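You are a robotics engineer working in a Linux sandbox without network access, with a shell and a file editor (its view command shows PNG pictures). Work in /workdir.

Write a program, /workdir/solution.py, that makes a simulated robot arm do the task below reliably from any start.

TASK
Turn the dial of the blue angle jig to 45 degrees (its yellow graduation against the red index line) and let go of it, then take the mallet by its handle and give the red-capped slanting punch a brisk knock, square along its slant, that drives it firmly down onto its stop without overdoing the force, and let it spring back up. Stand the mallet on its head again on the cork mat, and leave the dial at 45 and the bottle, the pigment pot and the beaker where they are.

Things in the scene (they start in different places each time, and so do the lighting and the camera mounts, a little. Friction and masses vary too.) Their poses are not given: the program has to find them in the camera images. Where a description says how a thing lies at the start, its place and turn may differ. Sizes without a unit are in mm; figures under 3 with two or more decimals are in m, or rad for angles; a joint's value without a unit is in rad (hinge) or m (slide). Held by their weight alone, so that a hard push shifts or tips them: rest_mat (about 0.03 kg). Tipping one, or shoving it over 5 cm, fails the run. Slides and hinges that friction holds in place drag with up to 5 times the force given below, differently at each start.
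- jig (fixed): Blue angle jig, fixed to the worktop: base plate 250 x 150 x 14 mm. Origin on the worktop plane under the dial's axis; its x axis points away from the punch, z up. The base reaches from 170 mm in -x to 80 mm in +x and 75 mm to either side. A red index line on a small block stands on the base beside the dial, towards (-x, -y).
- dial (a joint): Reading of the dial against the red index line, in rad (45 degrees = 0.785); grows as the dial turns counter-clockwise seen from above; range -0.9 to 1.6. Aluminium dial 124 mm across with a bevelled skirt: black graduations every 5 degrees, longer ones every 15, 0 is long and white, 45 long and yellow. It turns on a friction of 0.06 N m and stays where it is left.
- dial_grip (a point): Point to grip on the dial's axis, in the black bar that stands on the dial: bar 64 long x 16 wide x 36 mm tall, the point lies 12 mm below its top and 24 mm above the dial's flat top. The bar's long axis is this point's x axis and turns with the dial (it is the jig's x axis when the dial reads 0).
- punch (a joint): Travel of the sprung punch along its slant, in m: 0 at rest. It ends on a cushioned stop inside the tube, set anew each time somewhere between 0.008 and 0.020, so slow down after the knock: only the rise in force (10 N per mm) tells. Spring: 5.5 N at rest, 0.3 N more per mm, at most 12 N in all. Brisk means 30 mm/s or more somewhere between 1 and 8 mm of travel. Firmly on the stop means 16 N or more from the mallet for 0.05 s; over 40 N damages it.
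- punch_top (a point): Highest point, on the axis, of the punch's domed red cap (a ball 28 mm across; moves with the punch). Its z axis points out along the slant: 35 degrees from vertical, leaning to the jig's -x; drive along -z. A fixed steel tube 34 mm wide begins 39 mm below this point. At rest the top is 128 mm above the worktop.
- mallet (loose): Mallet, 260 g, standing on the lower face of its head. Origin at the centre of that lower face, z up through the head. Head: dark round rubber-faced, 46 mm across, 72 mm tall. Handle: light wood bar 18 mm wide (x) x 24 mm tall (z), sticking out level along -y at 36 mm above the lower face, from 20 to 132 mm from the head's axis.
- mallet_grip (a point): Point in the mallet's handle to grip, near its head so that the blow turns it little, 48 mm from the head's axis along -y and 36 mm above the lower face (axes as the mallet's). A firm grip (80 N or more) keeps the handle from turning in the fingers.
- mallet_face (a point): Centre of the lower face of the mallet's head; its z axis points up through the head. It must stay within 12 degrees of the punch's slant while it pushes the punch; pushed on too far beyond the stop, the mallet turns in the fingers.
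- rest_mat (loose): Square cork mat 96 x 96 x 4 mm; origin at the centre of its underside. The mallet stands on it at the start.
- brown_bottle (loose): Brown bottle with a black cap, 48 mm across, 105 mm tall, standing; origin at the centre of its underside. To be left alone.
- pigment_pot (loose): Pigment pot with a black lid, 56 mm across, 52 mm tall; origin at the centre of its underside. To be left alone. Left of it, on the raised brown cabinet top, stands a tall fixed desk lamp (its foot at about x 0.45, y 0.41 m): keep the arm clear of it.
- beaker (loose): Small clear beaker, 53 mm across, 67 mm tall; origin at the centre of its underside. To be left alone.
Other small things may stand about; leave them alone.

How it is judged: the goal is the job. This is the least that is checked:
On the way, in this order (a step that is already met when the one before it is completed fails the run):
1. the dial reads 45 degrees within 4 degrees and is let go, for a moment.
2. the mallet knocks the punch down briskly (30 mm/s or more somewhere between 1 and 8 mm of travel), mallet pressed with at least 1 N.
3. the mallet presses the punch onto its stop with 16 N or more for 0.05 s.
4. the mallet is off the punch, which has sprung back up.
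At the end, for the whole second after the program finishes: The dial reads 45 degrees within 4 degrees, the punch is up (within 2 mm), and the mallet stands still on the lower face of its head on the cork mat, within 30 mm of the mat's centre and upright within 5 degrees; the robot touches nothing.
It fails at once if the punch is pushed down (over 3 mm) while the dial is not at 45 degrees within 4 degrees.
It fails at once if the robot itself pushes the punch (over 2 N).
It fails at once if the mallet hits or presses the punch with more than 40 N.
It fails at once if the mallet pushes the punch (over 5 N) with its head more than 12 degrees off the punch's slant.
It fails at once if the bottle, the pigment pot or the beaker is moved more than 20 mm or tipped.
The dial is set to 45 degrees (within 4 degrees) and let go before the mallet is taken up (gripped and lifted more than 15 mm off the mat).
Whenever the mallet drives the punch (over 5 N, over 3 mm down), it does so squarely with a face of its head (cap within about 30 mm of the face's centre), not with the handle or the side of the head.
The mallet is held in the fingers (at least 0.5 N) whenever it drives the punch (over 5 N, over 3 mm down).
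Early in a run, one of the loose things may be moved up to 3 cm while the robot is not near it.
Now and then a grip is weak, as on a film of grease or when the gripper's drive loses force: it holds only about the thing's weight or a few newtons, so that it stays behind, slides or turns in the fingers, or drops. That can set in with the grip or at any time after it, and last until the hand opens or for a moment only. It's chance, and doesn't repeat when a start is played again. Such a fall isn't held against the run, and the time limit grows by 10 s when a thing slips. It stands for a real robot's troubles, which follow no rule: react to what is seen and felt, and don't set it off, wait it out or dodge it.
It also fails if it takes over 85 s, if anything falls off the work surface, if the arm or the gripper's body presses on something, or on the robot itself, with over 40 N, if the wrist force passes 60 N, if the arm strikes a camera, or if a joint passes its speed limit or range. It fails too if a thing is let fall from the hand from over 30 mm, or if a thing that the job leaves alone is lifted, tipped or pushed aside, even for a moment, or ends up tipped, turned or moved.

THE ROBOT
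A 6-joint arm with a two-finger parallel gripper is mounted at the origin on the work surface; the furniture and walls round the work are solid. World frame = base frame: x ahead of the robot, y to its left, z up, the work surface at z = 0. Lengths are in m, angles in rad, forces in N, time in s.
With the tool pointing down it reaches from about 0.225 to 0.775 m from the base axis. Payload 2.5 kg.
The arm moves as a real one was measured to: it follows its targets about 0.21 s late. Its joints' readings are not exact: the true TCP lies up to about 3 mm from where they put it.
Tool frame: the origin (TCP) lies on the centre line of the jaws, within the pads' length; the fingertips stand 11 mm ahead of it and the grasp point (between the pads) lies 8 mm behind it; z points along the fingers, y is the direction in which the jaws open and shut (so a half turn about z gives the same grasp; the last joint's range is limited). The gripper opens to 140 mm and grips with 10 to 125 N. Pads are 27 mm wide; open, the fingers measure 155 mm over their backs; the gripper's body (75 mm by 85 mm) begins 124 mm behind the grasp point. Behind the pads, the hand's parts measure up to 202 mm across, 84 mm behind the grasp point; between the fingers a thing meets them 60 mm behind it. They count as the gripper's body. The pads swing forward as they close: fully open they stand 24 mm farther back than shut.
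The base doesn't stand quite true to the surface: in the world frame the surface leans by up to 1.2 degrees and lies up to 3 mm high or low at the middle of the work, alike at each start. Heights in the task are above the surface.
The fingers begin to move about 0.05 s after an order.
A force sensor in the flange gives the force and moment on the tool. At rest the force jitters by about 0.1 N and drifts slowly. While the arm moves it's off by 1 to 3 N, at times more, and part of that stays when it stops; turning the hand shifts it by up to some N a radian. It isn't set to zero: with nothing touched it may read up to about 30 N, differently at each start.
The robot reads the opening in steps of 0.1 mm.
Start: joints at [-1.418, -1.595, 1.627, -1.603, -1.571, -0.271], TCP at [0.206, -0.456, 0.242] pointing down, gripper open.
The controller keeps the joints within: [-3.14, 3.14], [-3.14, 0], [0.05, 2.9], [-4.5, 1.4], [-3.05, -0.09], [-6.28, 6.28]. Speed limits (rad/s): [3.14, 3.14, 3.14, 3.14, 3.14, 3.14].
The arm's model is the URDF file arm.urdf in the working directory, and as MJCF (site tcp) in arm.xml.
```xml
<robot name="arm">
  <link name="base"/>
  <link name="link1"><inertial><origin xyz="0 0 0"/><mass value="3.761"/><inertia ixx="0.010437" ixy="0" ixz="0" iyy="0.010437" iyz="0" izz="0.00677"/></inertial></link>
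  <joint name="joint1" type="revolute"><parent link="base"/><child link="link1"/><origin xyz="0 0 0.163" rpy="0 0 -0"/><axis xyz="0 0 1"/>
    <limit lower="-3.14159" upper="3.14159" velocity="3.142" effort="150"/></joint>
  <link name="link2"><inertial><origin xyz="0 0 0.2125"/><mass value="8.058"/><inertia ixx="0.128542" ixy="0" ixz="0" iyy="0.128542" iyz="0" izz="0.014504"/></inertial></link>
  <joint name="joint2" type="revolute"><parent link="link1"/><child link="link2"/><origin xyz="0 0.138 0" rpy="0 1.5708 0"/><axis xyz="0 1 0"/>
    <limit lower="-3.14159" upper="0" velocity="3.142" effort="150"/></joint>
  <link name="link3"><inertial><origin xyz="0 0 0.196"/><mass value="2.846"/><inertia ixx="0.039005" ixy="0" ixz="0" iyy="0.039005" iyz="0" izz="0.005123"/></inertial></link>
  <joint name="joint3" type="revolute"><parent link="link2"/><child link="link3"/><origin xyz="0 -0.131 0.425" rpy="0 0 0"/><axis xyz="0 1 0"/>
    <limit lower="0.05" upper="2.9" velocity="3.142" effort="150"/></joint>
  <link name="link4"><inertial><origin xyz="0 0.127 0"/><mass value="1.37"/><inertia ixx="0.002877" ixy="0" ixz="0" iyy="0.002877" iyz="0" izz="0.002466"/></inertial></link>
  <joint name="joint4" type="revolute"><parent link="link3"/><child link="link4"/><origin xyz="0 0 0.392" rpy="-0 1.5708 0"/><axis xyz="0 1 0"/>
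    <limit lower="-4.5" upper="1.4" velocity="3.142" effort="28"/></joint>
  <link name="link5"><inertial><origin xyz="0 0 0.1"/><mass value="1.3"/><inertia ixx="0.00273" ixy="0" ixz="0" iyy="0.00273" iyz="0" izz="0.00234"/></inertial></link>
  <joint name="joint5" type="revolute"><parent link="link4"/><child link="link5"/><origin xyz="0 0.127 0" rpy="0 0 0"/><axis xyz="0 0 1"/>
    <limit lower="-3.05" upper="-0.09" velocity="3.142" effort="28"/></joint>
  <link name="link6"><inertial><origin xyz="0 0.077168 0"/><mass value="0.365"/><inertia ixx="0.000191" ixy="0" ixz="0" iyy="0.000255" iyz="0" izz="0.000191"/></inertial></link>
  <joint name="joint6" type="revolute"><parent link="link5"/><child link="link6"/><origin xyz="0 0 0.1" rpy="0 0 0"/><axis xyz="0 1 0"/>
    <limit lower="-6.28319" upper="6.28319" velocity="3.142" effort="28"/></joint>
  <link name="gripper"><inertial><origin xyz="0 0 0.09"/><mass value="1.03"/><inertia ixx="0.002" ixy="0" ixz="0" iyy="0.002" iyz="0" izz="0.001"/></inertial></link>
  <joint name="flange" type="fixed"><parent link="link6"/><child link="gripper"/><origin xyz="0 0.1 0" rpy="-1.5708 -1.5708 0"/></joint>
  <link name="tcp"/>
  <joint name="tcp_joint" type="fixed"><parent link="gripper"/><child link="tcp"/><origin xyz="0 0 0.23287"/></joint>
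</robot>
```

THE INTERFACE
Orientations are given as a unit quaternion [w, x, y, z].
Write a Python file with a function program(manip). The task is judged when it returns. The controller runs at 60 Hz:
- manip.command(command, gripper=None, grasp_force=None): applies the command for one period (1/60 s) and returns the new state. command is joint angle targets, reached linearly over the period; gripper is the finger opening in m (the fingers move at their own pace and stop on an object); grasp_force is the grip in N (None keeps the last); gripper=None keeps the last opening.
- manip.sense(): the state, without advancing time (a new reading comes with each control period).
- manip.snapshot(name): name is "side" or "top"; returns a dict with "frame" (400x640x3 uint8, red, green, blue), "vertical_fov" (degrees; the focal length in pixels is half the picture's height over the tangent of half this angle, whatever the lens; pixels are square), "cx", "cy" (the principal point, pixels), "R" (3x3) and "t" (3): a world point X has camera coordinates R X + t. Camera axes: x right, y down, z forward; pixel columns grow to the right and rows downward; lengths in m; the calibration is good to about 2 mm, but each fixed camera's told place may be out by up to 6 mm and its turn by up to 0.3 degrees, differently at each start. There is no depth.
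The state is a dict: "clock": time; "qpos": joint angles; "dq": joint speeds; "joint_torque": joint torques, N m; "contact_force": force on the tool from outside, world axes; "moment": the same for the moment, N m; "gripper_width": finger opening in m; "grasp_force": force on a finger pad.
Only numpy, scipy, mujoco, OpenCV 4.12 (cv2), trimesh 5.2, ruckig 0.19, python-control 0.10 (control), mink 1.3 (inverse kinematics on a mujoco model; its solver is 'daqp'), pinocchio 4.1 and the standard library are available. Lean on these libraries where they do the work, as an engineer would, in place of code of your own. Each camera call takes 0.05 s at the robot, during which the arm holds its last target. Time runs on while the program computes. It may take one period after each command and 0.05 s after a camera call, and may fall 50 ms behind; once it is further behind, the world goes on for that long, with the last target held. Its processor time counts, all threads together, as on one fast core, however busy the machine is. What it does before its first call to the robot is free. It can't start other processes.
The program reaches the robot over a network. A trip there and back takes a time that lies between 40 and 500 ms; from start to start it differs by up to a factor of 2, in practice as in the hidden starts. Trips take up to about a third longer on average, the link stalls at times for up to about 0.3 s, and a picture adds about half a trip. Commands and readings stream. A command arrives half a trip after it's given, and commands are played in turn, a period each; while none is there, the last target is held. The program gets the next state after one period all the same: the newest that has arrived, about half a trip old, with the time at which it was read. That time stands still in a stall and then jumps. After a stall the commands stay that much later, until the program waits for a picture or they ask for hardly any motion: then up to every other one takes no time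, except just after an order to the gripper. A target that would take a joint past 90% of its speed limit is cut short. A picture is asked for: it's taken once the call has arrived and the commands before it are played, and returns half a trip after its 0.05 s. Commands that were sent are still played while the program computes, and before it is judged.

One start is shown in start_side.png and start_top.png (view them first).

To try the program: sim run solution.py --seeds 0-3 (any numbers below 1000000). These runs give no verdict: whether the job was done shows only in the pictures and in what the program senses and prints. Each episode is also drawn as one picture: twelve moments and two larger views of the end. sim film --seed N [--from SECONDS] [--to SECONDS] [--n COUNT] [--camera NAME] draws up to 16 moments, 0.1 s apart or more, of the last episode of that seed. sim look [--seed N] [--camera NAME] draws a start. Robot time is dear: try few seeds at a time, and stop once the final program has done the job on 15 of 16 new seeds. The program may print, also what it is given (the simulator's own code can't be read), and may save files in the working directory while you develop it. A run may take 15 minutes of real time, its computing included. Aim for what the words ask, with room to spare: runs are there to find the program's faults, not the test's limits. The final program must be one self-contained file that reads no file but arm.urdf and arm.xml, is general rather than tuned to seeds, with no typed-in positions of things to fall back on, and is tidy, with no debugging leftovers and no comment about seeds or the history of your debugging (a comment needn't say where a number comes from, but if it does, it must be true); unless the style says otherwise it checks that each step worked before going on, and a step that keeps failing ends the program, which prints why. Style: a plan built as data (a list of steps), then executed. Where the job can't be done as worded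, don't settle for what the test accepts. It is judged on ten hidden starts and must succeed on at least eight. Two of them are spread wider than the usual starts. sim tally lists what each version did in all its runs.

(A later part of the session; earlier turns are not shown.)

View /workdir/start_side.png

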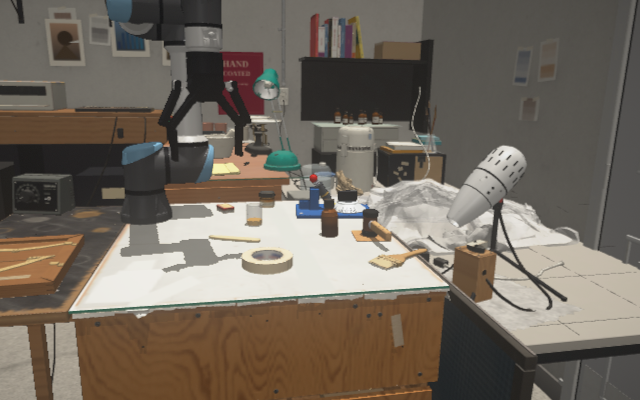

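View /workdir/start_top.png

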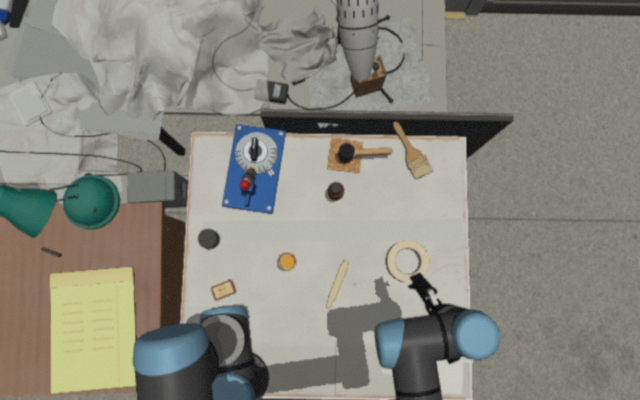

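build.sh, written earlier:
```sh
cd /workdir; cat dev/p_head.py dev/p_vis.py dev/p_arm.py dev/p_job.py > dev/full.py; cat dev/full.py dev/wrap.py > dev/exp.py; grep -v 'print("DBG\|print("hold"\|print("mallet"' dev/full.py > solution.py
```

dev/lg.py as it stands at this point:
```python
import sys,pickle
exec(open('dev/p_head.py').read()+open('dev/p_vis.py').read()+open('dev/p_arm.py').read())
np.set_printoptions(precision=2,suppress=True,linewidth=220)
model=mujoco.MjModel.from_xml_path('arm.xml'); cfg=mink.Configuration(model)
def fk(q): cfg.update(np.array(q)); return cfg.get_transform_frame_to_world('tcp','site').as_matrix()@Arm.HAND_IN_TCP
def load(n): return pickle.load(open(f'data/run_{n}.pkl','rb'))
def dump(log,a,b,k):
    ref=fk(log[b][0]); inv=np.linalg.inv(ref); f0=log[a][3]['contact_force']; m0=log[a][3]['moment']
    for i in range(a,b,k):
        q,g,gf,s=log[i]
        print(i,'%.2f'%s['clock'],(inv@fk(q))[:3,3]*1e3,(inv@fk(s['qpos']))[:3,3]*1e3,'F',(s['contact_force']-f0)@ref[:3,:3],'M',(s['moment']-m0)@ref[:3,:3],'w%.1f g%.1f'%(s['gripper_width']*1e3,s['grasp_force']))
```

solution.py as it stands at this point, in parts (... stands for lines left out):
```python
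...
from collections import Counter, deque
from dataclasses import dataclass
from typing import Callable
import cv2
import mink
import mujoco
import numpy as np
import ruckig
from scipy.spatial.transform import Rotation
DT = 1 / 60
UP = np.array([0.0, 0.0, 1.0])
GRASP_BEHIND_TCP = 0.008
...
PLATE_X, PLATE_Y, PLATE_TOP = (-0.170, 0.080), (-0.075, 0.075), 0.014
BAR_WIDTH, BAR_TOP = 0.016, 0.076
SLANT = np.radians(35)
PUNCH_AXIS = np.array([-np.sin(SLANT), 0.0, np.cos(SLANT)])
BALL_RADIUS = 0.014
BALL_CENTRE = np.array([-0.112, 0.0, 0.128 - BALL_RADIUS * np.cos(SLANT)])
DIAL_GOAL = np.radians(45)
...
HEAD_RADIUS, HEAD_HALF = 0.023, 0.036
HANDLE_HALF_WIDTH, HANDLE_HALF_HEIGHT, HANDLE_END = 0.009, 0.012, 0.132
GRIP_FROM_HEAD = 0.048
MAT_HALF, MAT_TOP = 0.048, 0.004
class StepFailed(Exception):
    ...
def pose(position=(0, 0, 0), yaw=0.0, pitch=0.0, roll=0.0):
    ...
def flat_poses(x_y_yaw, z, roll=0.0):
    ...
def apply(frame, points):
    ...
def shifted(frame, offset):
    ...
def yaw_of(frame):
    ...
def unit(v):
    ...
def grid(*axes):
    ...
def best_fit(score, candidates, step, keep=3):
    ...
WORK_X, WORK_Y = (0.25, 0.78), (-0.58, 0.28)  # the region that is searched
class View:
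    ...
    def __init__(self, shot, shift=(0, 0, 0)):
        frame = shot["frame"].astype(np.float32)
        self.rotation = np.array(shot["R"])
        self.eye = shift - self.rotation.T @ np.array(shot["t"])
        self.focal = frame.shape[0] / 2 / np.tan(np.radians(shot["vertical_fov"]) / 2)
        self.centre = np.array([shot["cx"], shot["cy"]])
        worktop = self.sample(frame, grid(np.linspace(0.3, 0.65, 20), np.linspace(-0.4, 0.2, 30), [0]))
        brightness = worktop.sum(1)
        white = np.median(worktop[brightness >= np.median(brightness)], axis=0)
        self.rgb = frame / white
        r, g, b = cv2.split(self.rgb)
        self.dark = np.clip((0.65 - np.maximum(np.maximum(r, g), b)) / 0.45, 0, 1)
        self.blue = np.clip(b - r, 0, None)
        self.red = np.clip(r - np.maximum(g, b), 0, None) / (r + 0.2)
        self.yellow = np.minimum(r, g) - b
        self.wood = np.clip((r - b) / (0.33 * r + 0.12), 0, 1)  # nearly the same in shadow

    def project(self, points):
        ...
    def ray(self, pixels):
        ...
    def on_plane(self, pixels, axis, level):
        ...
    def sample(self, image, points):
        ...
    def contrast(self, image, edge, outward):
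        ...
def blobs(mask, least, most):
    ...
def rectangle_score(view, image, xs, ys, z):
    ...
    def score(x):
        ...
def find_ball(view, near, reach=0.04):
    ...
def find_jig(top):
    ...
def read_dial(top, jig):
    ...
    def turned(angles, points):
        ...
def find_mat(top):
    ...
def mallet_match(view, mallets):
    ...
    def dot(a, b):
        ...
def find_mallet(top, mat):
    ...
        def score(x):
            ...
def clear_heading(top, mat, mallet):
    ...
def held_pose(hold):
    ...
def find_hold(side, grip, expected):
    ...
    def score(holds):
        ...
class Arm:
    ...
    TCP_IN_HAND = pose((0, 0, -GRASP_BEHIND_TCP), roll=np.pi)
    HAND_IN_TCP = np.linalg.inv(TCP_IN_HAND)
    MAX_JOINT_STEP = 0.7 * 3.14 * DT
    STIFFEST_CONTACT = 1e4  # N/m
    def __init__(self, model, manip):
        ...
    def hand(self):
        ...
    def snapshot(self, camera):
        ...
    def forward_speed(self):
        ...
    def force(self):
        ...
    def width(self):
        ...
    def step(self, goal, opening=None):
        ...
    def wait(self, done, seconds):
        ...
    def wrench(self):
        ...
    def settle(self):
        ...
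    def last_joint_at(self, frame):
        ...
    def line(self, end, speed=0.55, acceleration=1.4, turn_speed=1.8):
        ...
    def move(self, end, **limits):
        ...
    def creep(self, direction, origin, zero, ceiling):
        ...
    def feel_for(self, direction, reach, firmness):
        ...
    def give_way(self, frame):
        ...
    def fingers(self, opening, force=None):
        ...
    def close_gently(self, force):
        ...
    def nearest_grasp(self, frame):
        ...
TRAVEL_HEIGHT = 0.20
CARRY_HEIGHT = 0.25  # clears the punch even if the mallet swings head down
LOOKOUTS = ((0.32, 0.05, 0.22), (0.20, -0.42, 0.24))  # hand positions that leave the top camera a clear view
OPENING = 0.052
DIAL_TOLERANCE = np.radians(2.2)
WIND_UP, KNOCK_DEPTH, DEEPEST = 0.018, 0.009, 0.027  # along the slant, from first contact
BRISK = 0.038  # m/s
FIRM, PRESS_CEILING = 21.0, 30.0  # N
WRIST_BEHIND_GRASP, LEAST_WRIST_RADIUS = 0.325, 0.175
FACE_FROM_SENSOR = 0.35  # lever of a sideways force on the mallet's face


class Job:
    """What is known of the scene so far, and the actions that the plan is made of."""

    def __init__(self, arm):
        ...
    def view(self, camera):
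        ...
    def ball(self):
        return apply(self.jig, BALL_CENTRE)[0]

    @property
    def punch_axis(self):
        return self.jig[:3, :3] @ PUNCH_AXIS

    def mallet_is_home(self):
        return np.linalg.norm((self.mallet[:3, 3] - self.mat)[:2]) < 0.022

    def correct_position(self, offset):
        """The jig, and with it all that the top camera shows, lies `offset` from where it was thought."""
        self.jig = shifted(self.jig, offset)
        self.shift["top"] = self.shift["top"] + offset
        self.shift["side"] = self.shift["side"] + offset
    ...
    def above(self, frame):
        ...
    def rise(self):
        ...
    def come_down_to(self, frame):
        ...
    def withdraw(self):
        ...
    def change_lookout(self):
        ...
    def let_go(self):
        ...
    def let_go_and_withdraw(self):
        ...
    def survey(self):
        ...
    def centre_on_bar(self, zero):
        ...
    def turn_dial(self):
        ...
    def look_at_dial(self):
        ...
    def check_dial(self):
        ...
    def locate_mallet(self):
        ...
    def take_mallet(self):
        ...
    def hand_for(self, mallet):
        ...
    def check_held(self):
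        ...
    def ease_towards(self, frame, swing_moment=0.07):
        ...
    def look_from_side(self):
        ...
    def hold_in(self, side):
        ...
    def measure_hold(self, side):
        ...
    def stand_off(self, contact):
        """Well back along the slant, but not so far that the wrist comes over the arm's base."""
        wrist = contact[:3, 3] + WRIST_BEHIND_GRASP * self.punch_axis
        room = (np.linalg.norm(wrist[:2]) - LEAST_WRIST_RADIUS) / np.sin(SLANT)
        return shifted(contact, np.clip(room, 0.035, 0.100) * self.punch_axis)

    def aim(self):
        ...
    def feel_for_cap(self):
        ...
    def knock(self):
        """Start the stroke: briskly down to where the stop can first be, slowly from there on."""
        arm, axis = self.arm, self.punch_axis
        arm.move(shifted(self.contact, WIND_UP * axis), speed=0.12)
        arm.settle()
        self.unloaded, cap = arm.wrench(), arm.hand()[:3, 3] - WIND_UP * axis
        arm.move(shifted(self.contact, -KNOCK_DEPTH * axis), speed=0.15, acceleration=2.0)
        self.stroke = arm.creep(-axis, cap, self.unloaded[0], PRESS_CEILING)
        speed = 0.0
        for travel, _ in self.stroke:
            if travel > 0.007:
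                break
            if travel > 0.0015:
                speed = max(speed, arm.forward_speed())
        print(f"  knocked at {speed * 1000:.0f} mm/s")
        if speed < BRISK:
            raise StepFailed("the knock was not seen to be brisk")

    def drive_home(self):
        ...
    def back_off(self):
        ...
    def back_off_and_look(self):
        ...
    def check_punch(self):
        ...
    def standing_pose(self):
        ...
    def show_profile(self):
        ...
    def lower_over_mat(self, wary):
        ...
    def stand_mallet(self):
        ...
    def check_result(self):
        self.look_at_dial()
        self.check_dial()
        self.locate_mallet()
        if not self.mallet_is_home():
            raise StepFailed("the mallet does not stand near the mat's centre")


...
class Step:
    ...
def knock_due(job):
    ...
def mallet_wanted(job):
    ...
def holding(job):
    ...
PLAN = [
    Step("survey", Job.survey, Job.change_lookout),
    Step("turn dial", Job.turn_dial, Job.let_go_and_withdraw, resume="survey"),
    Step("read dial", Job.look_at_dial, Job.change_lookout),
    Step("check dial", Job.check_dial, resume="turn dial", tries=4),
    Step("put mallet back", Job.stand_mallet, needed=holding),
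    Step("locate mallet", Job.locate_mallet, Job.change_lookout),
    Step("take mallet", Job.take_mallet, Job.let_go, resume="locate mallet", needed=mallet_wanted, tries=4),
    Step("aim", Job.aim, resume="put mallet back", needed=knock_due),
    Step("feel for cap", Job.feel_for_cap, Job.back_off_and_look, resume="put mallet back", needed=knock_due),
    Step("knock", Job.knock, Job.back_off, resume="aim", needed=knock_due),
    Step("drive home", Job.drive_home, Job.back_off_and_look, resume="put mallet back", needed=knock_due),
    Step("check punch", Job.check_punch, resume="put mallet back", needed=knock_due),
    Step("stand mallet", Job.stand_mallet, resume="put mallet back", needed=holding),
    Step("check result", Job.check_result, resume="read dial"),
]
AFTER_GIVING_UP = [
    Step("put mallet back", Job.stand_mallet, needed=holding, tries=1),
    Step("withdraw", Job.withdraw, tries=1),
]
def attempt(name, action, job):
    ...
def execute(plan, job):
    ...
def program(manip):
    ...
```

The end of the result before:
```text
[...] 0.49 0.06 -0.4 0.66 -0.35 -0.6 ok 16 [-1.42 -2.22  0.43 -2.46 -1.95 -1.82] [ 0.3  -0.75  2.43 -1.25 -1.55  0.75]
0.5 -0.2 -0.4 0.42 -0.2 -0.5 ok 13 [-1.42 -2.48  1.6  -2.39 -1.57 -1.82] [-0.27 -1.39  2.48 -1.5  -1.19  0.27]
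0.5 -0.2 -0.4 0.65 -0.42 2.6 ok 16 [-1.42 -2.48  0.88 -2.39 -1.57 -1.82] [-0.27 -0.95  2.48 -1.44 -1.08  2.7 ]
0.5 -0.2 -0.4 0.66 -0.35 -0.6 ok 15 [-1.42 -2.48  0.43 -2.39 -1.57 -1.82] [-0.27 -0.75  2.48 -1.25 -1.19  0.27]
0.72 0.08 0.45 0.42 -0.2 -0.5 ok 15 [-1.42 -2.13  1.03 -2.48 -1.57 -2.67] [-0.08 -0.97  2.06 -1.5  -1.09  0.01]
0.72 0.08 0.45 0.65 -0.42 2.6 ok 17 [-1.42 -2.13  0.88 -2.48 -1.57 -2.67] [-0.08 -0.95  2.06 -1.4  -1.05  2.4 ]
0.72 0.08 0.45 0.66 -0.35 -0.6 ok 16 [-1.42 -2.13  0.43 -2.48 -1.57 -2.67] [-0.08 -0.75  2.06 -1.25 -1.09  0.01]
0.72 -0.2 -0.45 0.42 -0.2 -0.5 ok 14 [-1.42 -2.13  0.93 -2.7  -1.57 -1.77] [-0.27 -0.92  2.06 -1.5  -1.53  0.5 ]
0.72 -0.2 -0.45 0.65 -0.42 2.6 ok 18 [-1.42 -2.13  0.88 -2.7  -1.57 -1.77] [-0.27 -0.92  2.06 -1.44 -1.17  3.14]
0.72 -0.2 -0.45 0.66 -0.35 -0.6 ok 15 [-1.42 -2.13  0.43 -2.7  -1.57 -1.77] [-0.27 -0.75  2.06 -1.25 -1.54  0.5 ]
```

```bash
cd /workdir; python - <<'E'
s=open('dev/p_job.py').read()
s=s.replace("= 0.325, 0.175","= 0.325, 0.20").replace("np.clip(room, 0.035, 0.100)","np.clip(room, 0.045, 0.100)")
s=s.replace('''    def mallet_is_home(self):
        return np.linalg.norm((self.mallet[:3, 3] - self.mat)[:2]) < 0.022
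''','''    def mallet_off_centre(self):
        return np.linalg.norm((self.mallet[:3, 3] - self.mat)[:2])

    def mallet_is_home(self):
        return self.mallet_off_centre() < 0.022
''')
s=s.replace('''        if not self.mallet_is_home():
            raise StepFailed("the mallet does not''','''        print(f"  the mallet stands {self.mallet_off_centre() * 1000:.0f} mm from the mat's centre")
        if not self.mallet_is_home():
            raise StepFailed("the mallet does not''')
s=s.replace('''"""Start the stroke: briskly down to where the stop can first be, slowly from there on."""''','''"""Start the stroke: briskly to about where the stop can first be, slowly from there on."""''')
open('dev/p_job.py','w').write(s)
s=open('dev/p_vis.py').read()
s=s.replace('''        self.rgb = frame / white
        r, g, b = cv2.split(self.rgb)
''','''        r, g, b = cv2.split(frame / white)
''')
open('dev/p_vis.py','w').write(s)
E
sh dev/build.sh; sed -n '312,530p' solution.py; grep -n "DBG\|seed" solution.py; sim run solution.py --seeds 100-107
```

```text
        self.measured = mink.Configuration(model)
        self.task = mink.FrameTask("tcp", "site", position_cost=1.0, orientation_cost=1.0)
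        self.goal = self.hand()

    def hand(self):
        """The hand's pose at the time of the newest reading."""
        self.measured.update(np.array(self.state["qpos"]))
        return self.measured.get_transform_frame_to_world("tcp", "site").as_matrix() @ self.HAND_IN_TCP

    def snapshot(self, camera):
        shot = self.manip.snapshot(camera)
        self.state = self.manip.sense()
        return shot

    def forward_speed(self):
        self.measured.update(np.array(self.state["qpos"]))
        return (self.measured.get_frame_jacobian("tcp", "site") @ self.state["dq"])[2]

    @property
    def force(self):
        return np.array(self.state["contact_force"])

    @property
    def width(self):
        return self.state["gripper_width"]

    def step(self, goal, opening=None):
        """Command a pose for one period, or for more if a joint would otherwise be too fast."""
        before = self.commanded.q
        self.task.set_target(mink.SE3.from_matrix(goal @ self.TCP_IN_HAND))
        for _ in range(2):
            velocity = mink.solve_ik(self.commanded, [self.task], DT, "daqp", damping=1e-6)
            self.commanded.integrate_inplace(velocity, DT)
        if np.linalg.norm(self.task.compute_error(self.commanded)) > 0.002:
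            self.commanded.update(before)
            raise StepFailed("the pose is out of reach")
        self.goal = goal
        periods = int(abs(self.commanded.q - before).max() / self.MAX_JOINT_STEP) + 1
        for q in np.linspace(before, self.commanded.q, periods + 1)[1:]:
            self.state = self.manip.command(q, gripper=opening)

    def wait(self, done, seconds):
        """Stay put until `done()`; False if the time runs out first."""
        for _ in range(round(seconds / DT)):
            self.state = self.manip.command(self.commanded.q)
            if done():
                return True
        return False

    def wrench(self):
        """Force and moment, averaged over a moment at rest."""
        readings = []
        for _ in range(8):
            self.state = self.manip.command(self.commanded.q)
            readings.append((self.state["contact_force"], self.state["moment"]))
        return np.mean(readings, 0)

    def settle(self):
        """Wait until the readings show that the arm has arrived."""
        self.wait(lambda: abs(self.state["qpos"] - self.commanded.q).max() < 0.002
                  and abs(self.state["dq"]).max() < 0.01, 2.0)

    def last_joint_at(self, frame):
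        """Roughly where the last joint ends up after the shortest turn to a pose."""
        swing = np.arctan2(frame[1, 3], frame[0, 3]) - np.arctan2(self.goal[1, 3], self.goal[0, 3])
        return self.commanded.q[5] + swing - Rotation.from_matrix(frame[:3, :3] @ self.goal[:3, :3].T).as_rotvec()[2]

    def line(self, end, speed=0.55, acceleration=1.4, turn_speed=1.8):
        """Poses, a period apart, of a jerk-limited straight move from the present goal."""
        start = self.goal
        travel = end[:3, 3] - start[:3, 3]
        turn = Rotation.from_matrix(end[:3, :3] @ start[:3, :3].T).as_rotvec()
        if abs(self.last_joint_at(end)) > 5.8 and abs(turn[2]) > 2:
            turn -= 2 * np.pi * unit(turn)
        length, angle = max(np.linalg.norm(travel), 1e-4), max(np.linalg.norm(turn), 1e-4)
        request, profile = ruckig.InputParameter(1), ruckig.Trajectory(1)
        request.target_position = [1.0]
        request.max_velocity = [min(speed / length, turn_speed / angle)]
        request.max_acceleration = [min(acceleration / length, 3 * turn_speed / angle)]
        request.max_jerk = [12 * request.max_acceleration[0]]
        ruckig.Ruckig(1).calculate(request, profile)
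        for time in np.arange(DT, profile.duration + DT, DT):
            share = profile.at_time(min(time, profile.duration))[0][0]
            frame = shifted(start, share * travel)
            frame[:3, :3] = Rotation.from_rotvec(share * turn).as_matrix() @ start[:3, :3]
            yield frame

    def move(self, end, **limits):
        for frame in self.line(end, **limits):
            self.step(frame)

    def creep(self, direction, origin, zero, ceiling):
        """Advance along a direction, yielding the travel from `origin` and the opposing force.

        The target never leads the newest reading by more than would raise the force to `ceiling`
        against the stiffest contact, so late readings slow the advance but cannot cause overshoot.
        """
        for _ in range(round(12 / DT)):
            travel = (self.hand()[:3, 3] - origin) @ direction
            push = (zero - self.force) @ direction
            yield travel, push
            room = travel + (ceiling - push) / self.STIFFEST_CONTACT - (self.goal[:3, 3] - origin) @ direction
            self.step(shifted(self.goal, direction * np.clip(room, 0, 0.012 * DT)))

    def feel_for(self, direction, reach, firmness):
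        """Creep until something resists with `firmness`; returns the pose of that contact, or None."""
        self.settle()
        start, zero = self.goal, self.wrench()[0]
        for travel, push in self.creep(direction, self.hand()[:3, 3], zero, ceiling=22):
            if push > firmness:
                return shifted(start, direction * travel)
            if travel > reach:
                break
        return None

    def give_way(self, frame):
        """The pose, moved sideways towards where the hand is being pushed."""
        frame = frame.copy()
        frame[:2, 3] = self.goal[:2, 3] + 0.2 * (self.hand()[:2, 3] - self.goal[:2, 3])
        return frame

    def fingers(self, opening, force=None):
        self.state = self.manip.command(self.commanded.q, gripper=opening, grasp_force=force)

    def close_gently(self, force):
        """Shut the fingers slowly, so that the first pad to touch does not strike."""
        self.fingers(None, force)
        for opening in np.arange(self.width, 0.008, -0.07 * DT):
            self.step(self.goal, opening)
        self.fingers(0.0)

    def nearest_grasp(self, frame):
        """Of a downward grasp and its half turn, the one that keeps the last joint nearer mid-range."""
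        return min(frame, frame @ pose(yaw=np.pi), key=lambda grasp: abs(self.last_joint_at(grasp)))


# ---------------------------------------------------------------- the job

TRAVEL_HEIGHT = 0.20
CARRY_HEIGHT = 0.25  # clears the punch even if the mallet swings head down
LOOKOUTS = ((0.32, 0.05, 0.22), (0.20, -0.42, 0.24))  # hand positions that leave the top camera a clear view
OPENING = 0.052
DIAL_TOLERANCE = np.radians(2.2)
WIND_UP, KNOCK_DEPTH, DEEPEST = 0.018, 0.009, 0.027  # along the slant, from first contact
BRISK = 0.038  # m/s
FIRM, PRESS_CEILING = 21.0, 30.0  # N
WRIST_BEHIND_GRASP, LEAST_WRIST_RADIUS = 0.325, 0.20
FACE_FROM_SENSOR = 0.35  # lever of a sideways force on the mallet's face


class Job:
    """What is known of the scene so far, and the actions that the plan is made of."""

    def __init__(self, arm):
        self.arm = arm
        self.shift = {"top": np.zeros(3), "side": np.zeros(3)}
        self.jig = self.dial = None
        self.mat = self.mallet = None
        self.resting_pose = self.lean_heading = None  # how the mallet is to be stood back
        self.grip_in_hand = None  # None while the mallet is not held
        self.hold = np.zeros(3)
        self.contact = None  # the hand's pose with the mallet's face just on the cap
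        self.stroke = self.unloaded = None
        self.knocked = False
        self.lookouts = deque(LOOKOUTS)

    def view(self, camera):
        return View(self.arm.snapshot(camera), self.shift[camera])

    @property
    def ball(self):
        return apply(self.jig, BALL_CENTRE)[0]

    @property
    def punch_axis(self):
        return self.jig[:3, :3] @ PUNCH_AXIS

    def mallet_off_centre(self):
        return np.linalg.norm((self.mallet[:3, 3] - self.mat)[:2])

    def mallet_is_home(self):
        return self.mallet_off_centre() < 0.022

    def correct_position(self, offset):
        """The jig, and with it all that the top camera shows, lies `offset` from where it was thought."""
        self.jig = shifted(self.jig, offset)
        self.shift["top"] = self.shift["top"] + offset
        self.shift["side"] = self.shift["side"] + offset

    # -- getting about

    def above(self, frame):
        height = TRAVEL_HEIGHT if self.grip_in_hand is None else CARRY_HEIGHT
        return shifted(frame, UP * max(height - frame[2, 3], 0))

    def rise(self):
        self.arm.move(self.above(self.arm.goal))

    def come_down_to(self, frame):
        self.arm.move(self.above(frame))
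        self.arm.move(frame, speed=0.25)
        self.arm.settle()

    def withdraw(self):
        """Take the arm out of the top camera's way."""
        lookout = self.lookouts[0]
        if not np.allclose(self.arm.goal[:3, 3], lookout):
            self.rise()
            self.arm.move(pose(lookout, yaw_of(self.arm.goal)))
            self.arm.wait(lambda: np.linalg.norm(self.arm.hand()[:3, 3] - lookout) < 0.03, 2.0)

    def change_lookout(self):
        """The arm or its shadow may be what hides a thing."""
        if np.allclose(self.arm.goal[:3, 3], self.lookouts[0]):
            self.lookouts.rotate()
        self.withdraw()

    def let_go(self):
        self.arm.fingers(OPENING)
seed 100: ran (46.01 s, 0.39 s of it while the program computed)
  peaks (forces smoothed over 0.04 s; joint_speed as a share of its limit): {'wrist_N': 25.63, 'joint_speed': 0.49}
  printed:
      0.0 s  survey
      0.4 s  turn dial
     13.7 s  read dial
      the dial reads 43.9 degrees
     16.0 s  check dial
     16.0 s  locate mallet
     16.2 s  take mallet
     21.8 s  aim
     25.0 s  feel for cap
     28.5 s  knock
      knocked at 58 mm/s
     30.3 s  drive home
      24 N on the stop, 19 mm down
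     32.8 s  check punch
     34.4 s  stand mallet
     41.8 s  check result
      the dial reads 43.8 degrees
      the mallet stands 4 mm from the mat's centre
    Done.
seed 101: ran (42.71 s, 0.37 s of it while the program computed)
  peaks (forces smoothed over 0.04 s; joint_speed as a share of its limit): {'wrist_N': 23.16, 'joint_speed': 0.45}
  printed:
      0.0 s  survey
      0.7 s  turn dial
      8.7 s  read dial
      the dial reads 43.3 degrees
     11.4 s  check dial
     11.4 s  locate mallet
     11.7 s  take mallet
     17.4 s  aim
     20.5 s  feel for cap
     23.9 s  knock
      knocked at 48 mm/s
     25.8 s  drive home
      25 N on the stop, 20 mm down
     28.9 s  check punch
     30.9 s  stand mallet
     38.4 s  check result
      the dial reads 43.4 degrees
      the mallet stands 8 mm from the mat's centre
    Done.
seed 102: ran (37.56 s, 0.2 s of it while the program computed)
  peaks (forces smoothed over 0.04 s; joint_speed as a share of its limit): {'wrist_N': 23.05, 'joint_speed': 0.49}
  printed:
      0.0 s  survey
      0.4 s  turn dial
      7.8 s  read dial
      the dial reads 44.7 degrees
      9.9 s  check dial
      9.9 s  locate mallet
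     10.1 s  take mallet
     15.3 s  aim
     18.2 s  feel for cap
     21.4 s  knock
      knocked at 55 mm/s
     23.2 s  drive home
      25 N on the stop, 17 mm down
     25.1 s  check punch
     26.7 s  stand mallet
     33.6 s  check result
      the dial reads 44.6 degrees
      the mallet stands 7 mm from the mat's centre
    Done.
seed 103: ran (45.17 s, 0.41 s of it while the program computed)
  peaks (forces smoothed over 0.04 s; joint_speed as a share of its limit): {'wrist_N': 22.86, 'joint_speed': 0.62}
  printed:
      0.0 s  survey
      0.6 s  turn dial
     10.1 s  read dial
      the dial reads 44.4 degrees
     12.5 s  check dial
     12.5 s  locate mallet
     12.9 s  take mallet
     19.4 s  aim
     23.1 s  feel for cap
     26.6 s  knock
      knocked at 57 mm/s
     28.6 s  drive home
      24 N on the stop, 15 mm down
     30.6 s  check punch
     32.4 s  stand mallet
     40.6 s  check result
      the dial reads 44.5 degrees
      the mallet stands 2 mm from the mat's centre
    Done.
seed 104: ran (41.01 s, 0.17 s of it while the program computed)
  peaks (forces smoothed over 0.04 s; joint_speed as a share of its limit): {'wrist_N': 23.26, 'joint_speed': 0.48}
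  printed:
      0.0 s  survey
      0.6 s  turn dial
      8.1 s  read dial
      the dial reads 43.7 degrees
     10.4 s  check dial
     10.4 s  locate mallet
     10.8 s  take mallet
     16.4 s  aim
     19.7 s  feel for cap
     23.2 s  knock
      knocked at 55 mm/s
     25.1 s  drive home
      24 N on the stop, 16 mm down
     27.2 s  check punch
     28.9 s  stand mallet
     36.6 s  check result
      the dial reads 43.7 degrees
      the mallet stands 9 mm from the mat's centre
    Done.
seed 105: ran (39.35 s, 0.19 s of it while the program computed)
  peaks (forces smoothed over 0.04 s; joint_speed as a share of its limit): {'wrist_N': 22.32, 'joint_speed': 0.57}
  printed:
      0.0 s  survey
      0.4 s  turn dial
      8.8 s  read dial
      the dial reads 43.9 degrees
     11.0 s  check dial
     11.0 s  locate mallet
     11.4 s  take mallet
     16.1 s  aim
     20.0 s  feel for cap
     23.1 s  knock
      knocked at 57 mm/s
     24.9 s  drive home
      25 N on the stop, 13 mm down
     26.0 s  check punch
     27.6 s  stand mallet
     35.5 s  check result
      the dial reads 43.9 degrees
      the mallet stands 9 mm from the mat's centre
    Done.
seed 106: ran (52.4 s, 0.61 s of it while the program computed)
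  peaks (forces smoothed over 0.04 s; joint_speed as a share of its limit): {'wrist_N': 22.19, 'joint_speed': 0.5}
  printed:
      0.0 s  survey
      0.8 s  turn dial
     10.4 s  read dial
      the dial reads 43.5 degrees
     12.8 s  check dial
     12.8 s  locate mallet
     13.2 s  take mallet
      failed: the fingers have no firm hold of the handle
     19.5 s  recover
     20.0 s  locate mallet
     22.6 s  take mallet
     27.9 s  aim
     31.5 s  feel for cap
     35.1 s  knock
      knocked at 54 mm/s
     37.2 s  drive home
      24 N on the stop, 10 mm down
     38.0 s  check punch
     39.8 s  stand mallet
     47.9 s  check result
      the dial reads 43.5 degrees
      the mallet stands 8 mm from the mat's centre
    Done.
seed 107: ran (45.59 s, 0.27 s of it while the program computed)
  peaks (forces smoothed over 0.04 s; joint_speed as a share of its limit): {'wrist_N': 24.47, 'joint_speed': 0.63}
  printed:
      0.0 s  survey
      0.7 s  turn dial
      9.5 s  read dial
      the dial reads 44.2 degrees
     11.9 s  check dial
     11.9 s  locate mallet
     12.2 s  take mallet
     17.6 s  aim
     22.1 s  feel for cap
     25.4 s  knock
      knocked at 54 mm/s
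     27.4 s  drive home
      23 N on the stop, 21 mm down
     30.7 s  check punch
     32.6 s  stand mallet
     40.9 s  check result
      the dial reads 44.2 degrees
      the mallet stands 7 mm from the mat's centre
    Done.
seed 100 drawn, picture: /workdir/pics/film_39_100.png
seed 101 drawn, picture: /workdir/pics/film_39_101.png
seed 102 drawn, picture: /workdir/pics/film_39_102.png
seed 103 drawn, picture: /workdir/pics/film_39_103.png
seed 104 drawn, picture: /workdir/pics/film_39_104.png
seed 105 drawn, picture: /workdir/pics/film_39_105.png
seed 106 drawn, picture: /workdir/pics/film_39_106.png
seed 107 drawn, picture: /workdir/pics/film_39_107.png
8 run
```

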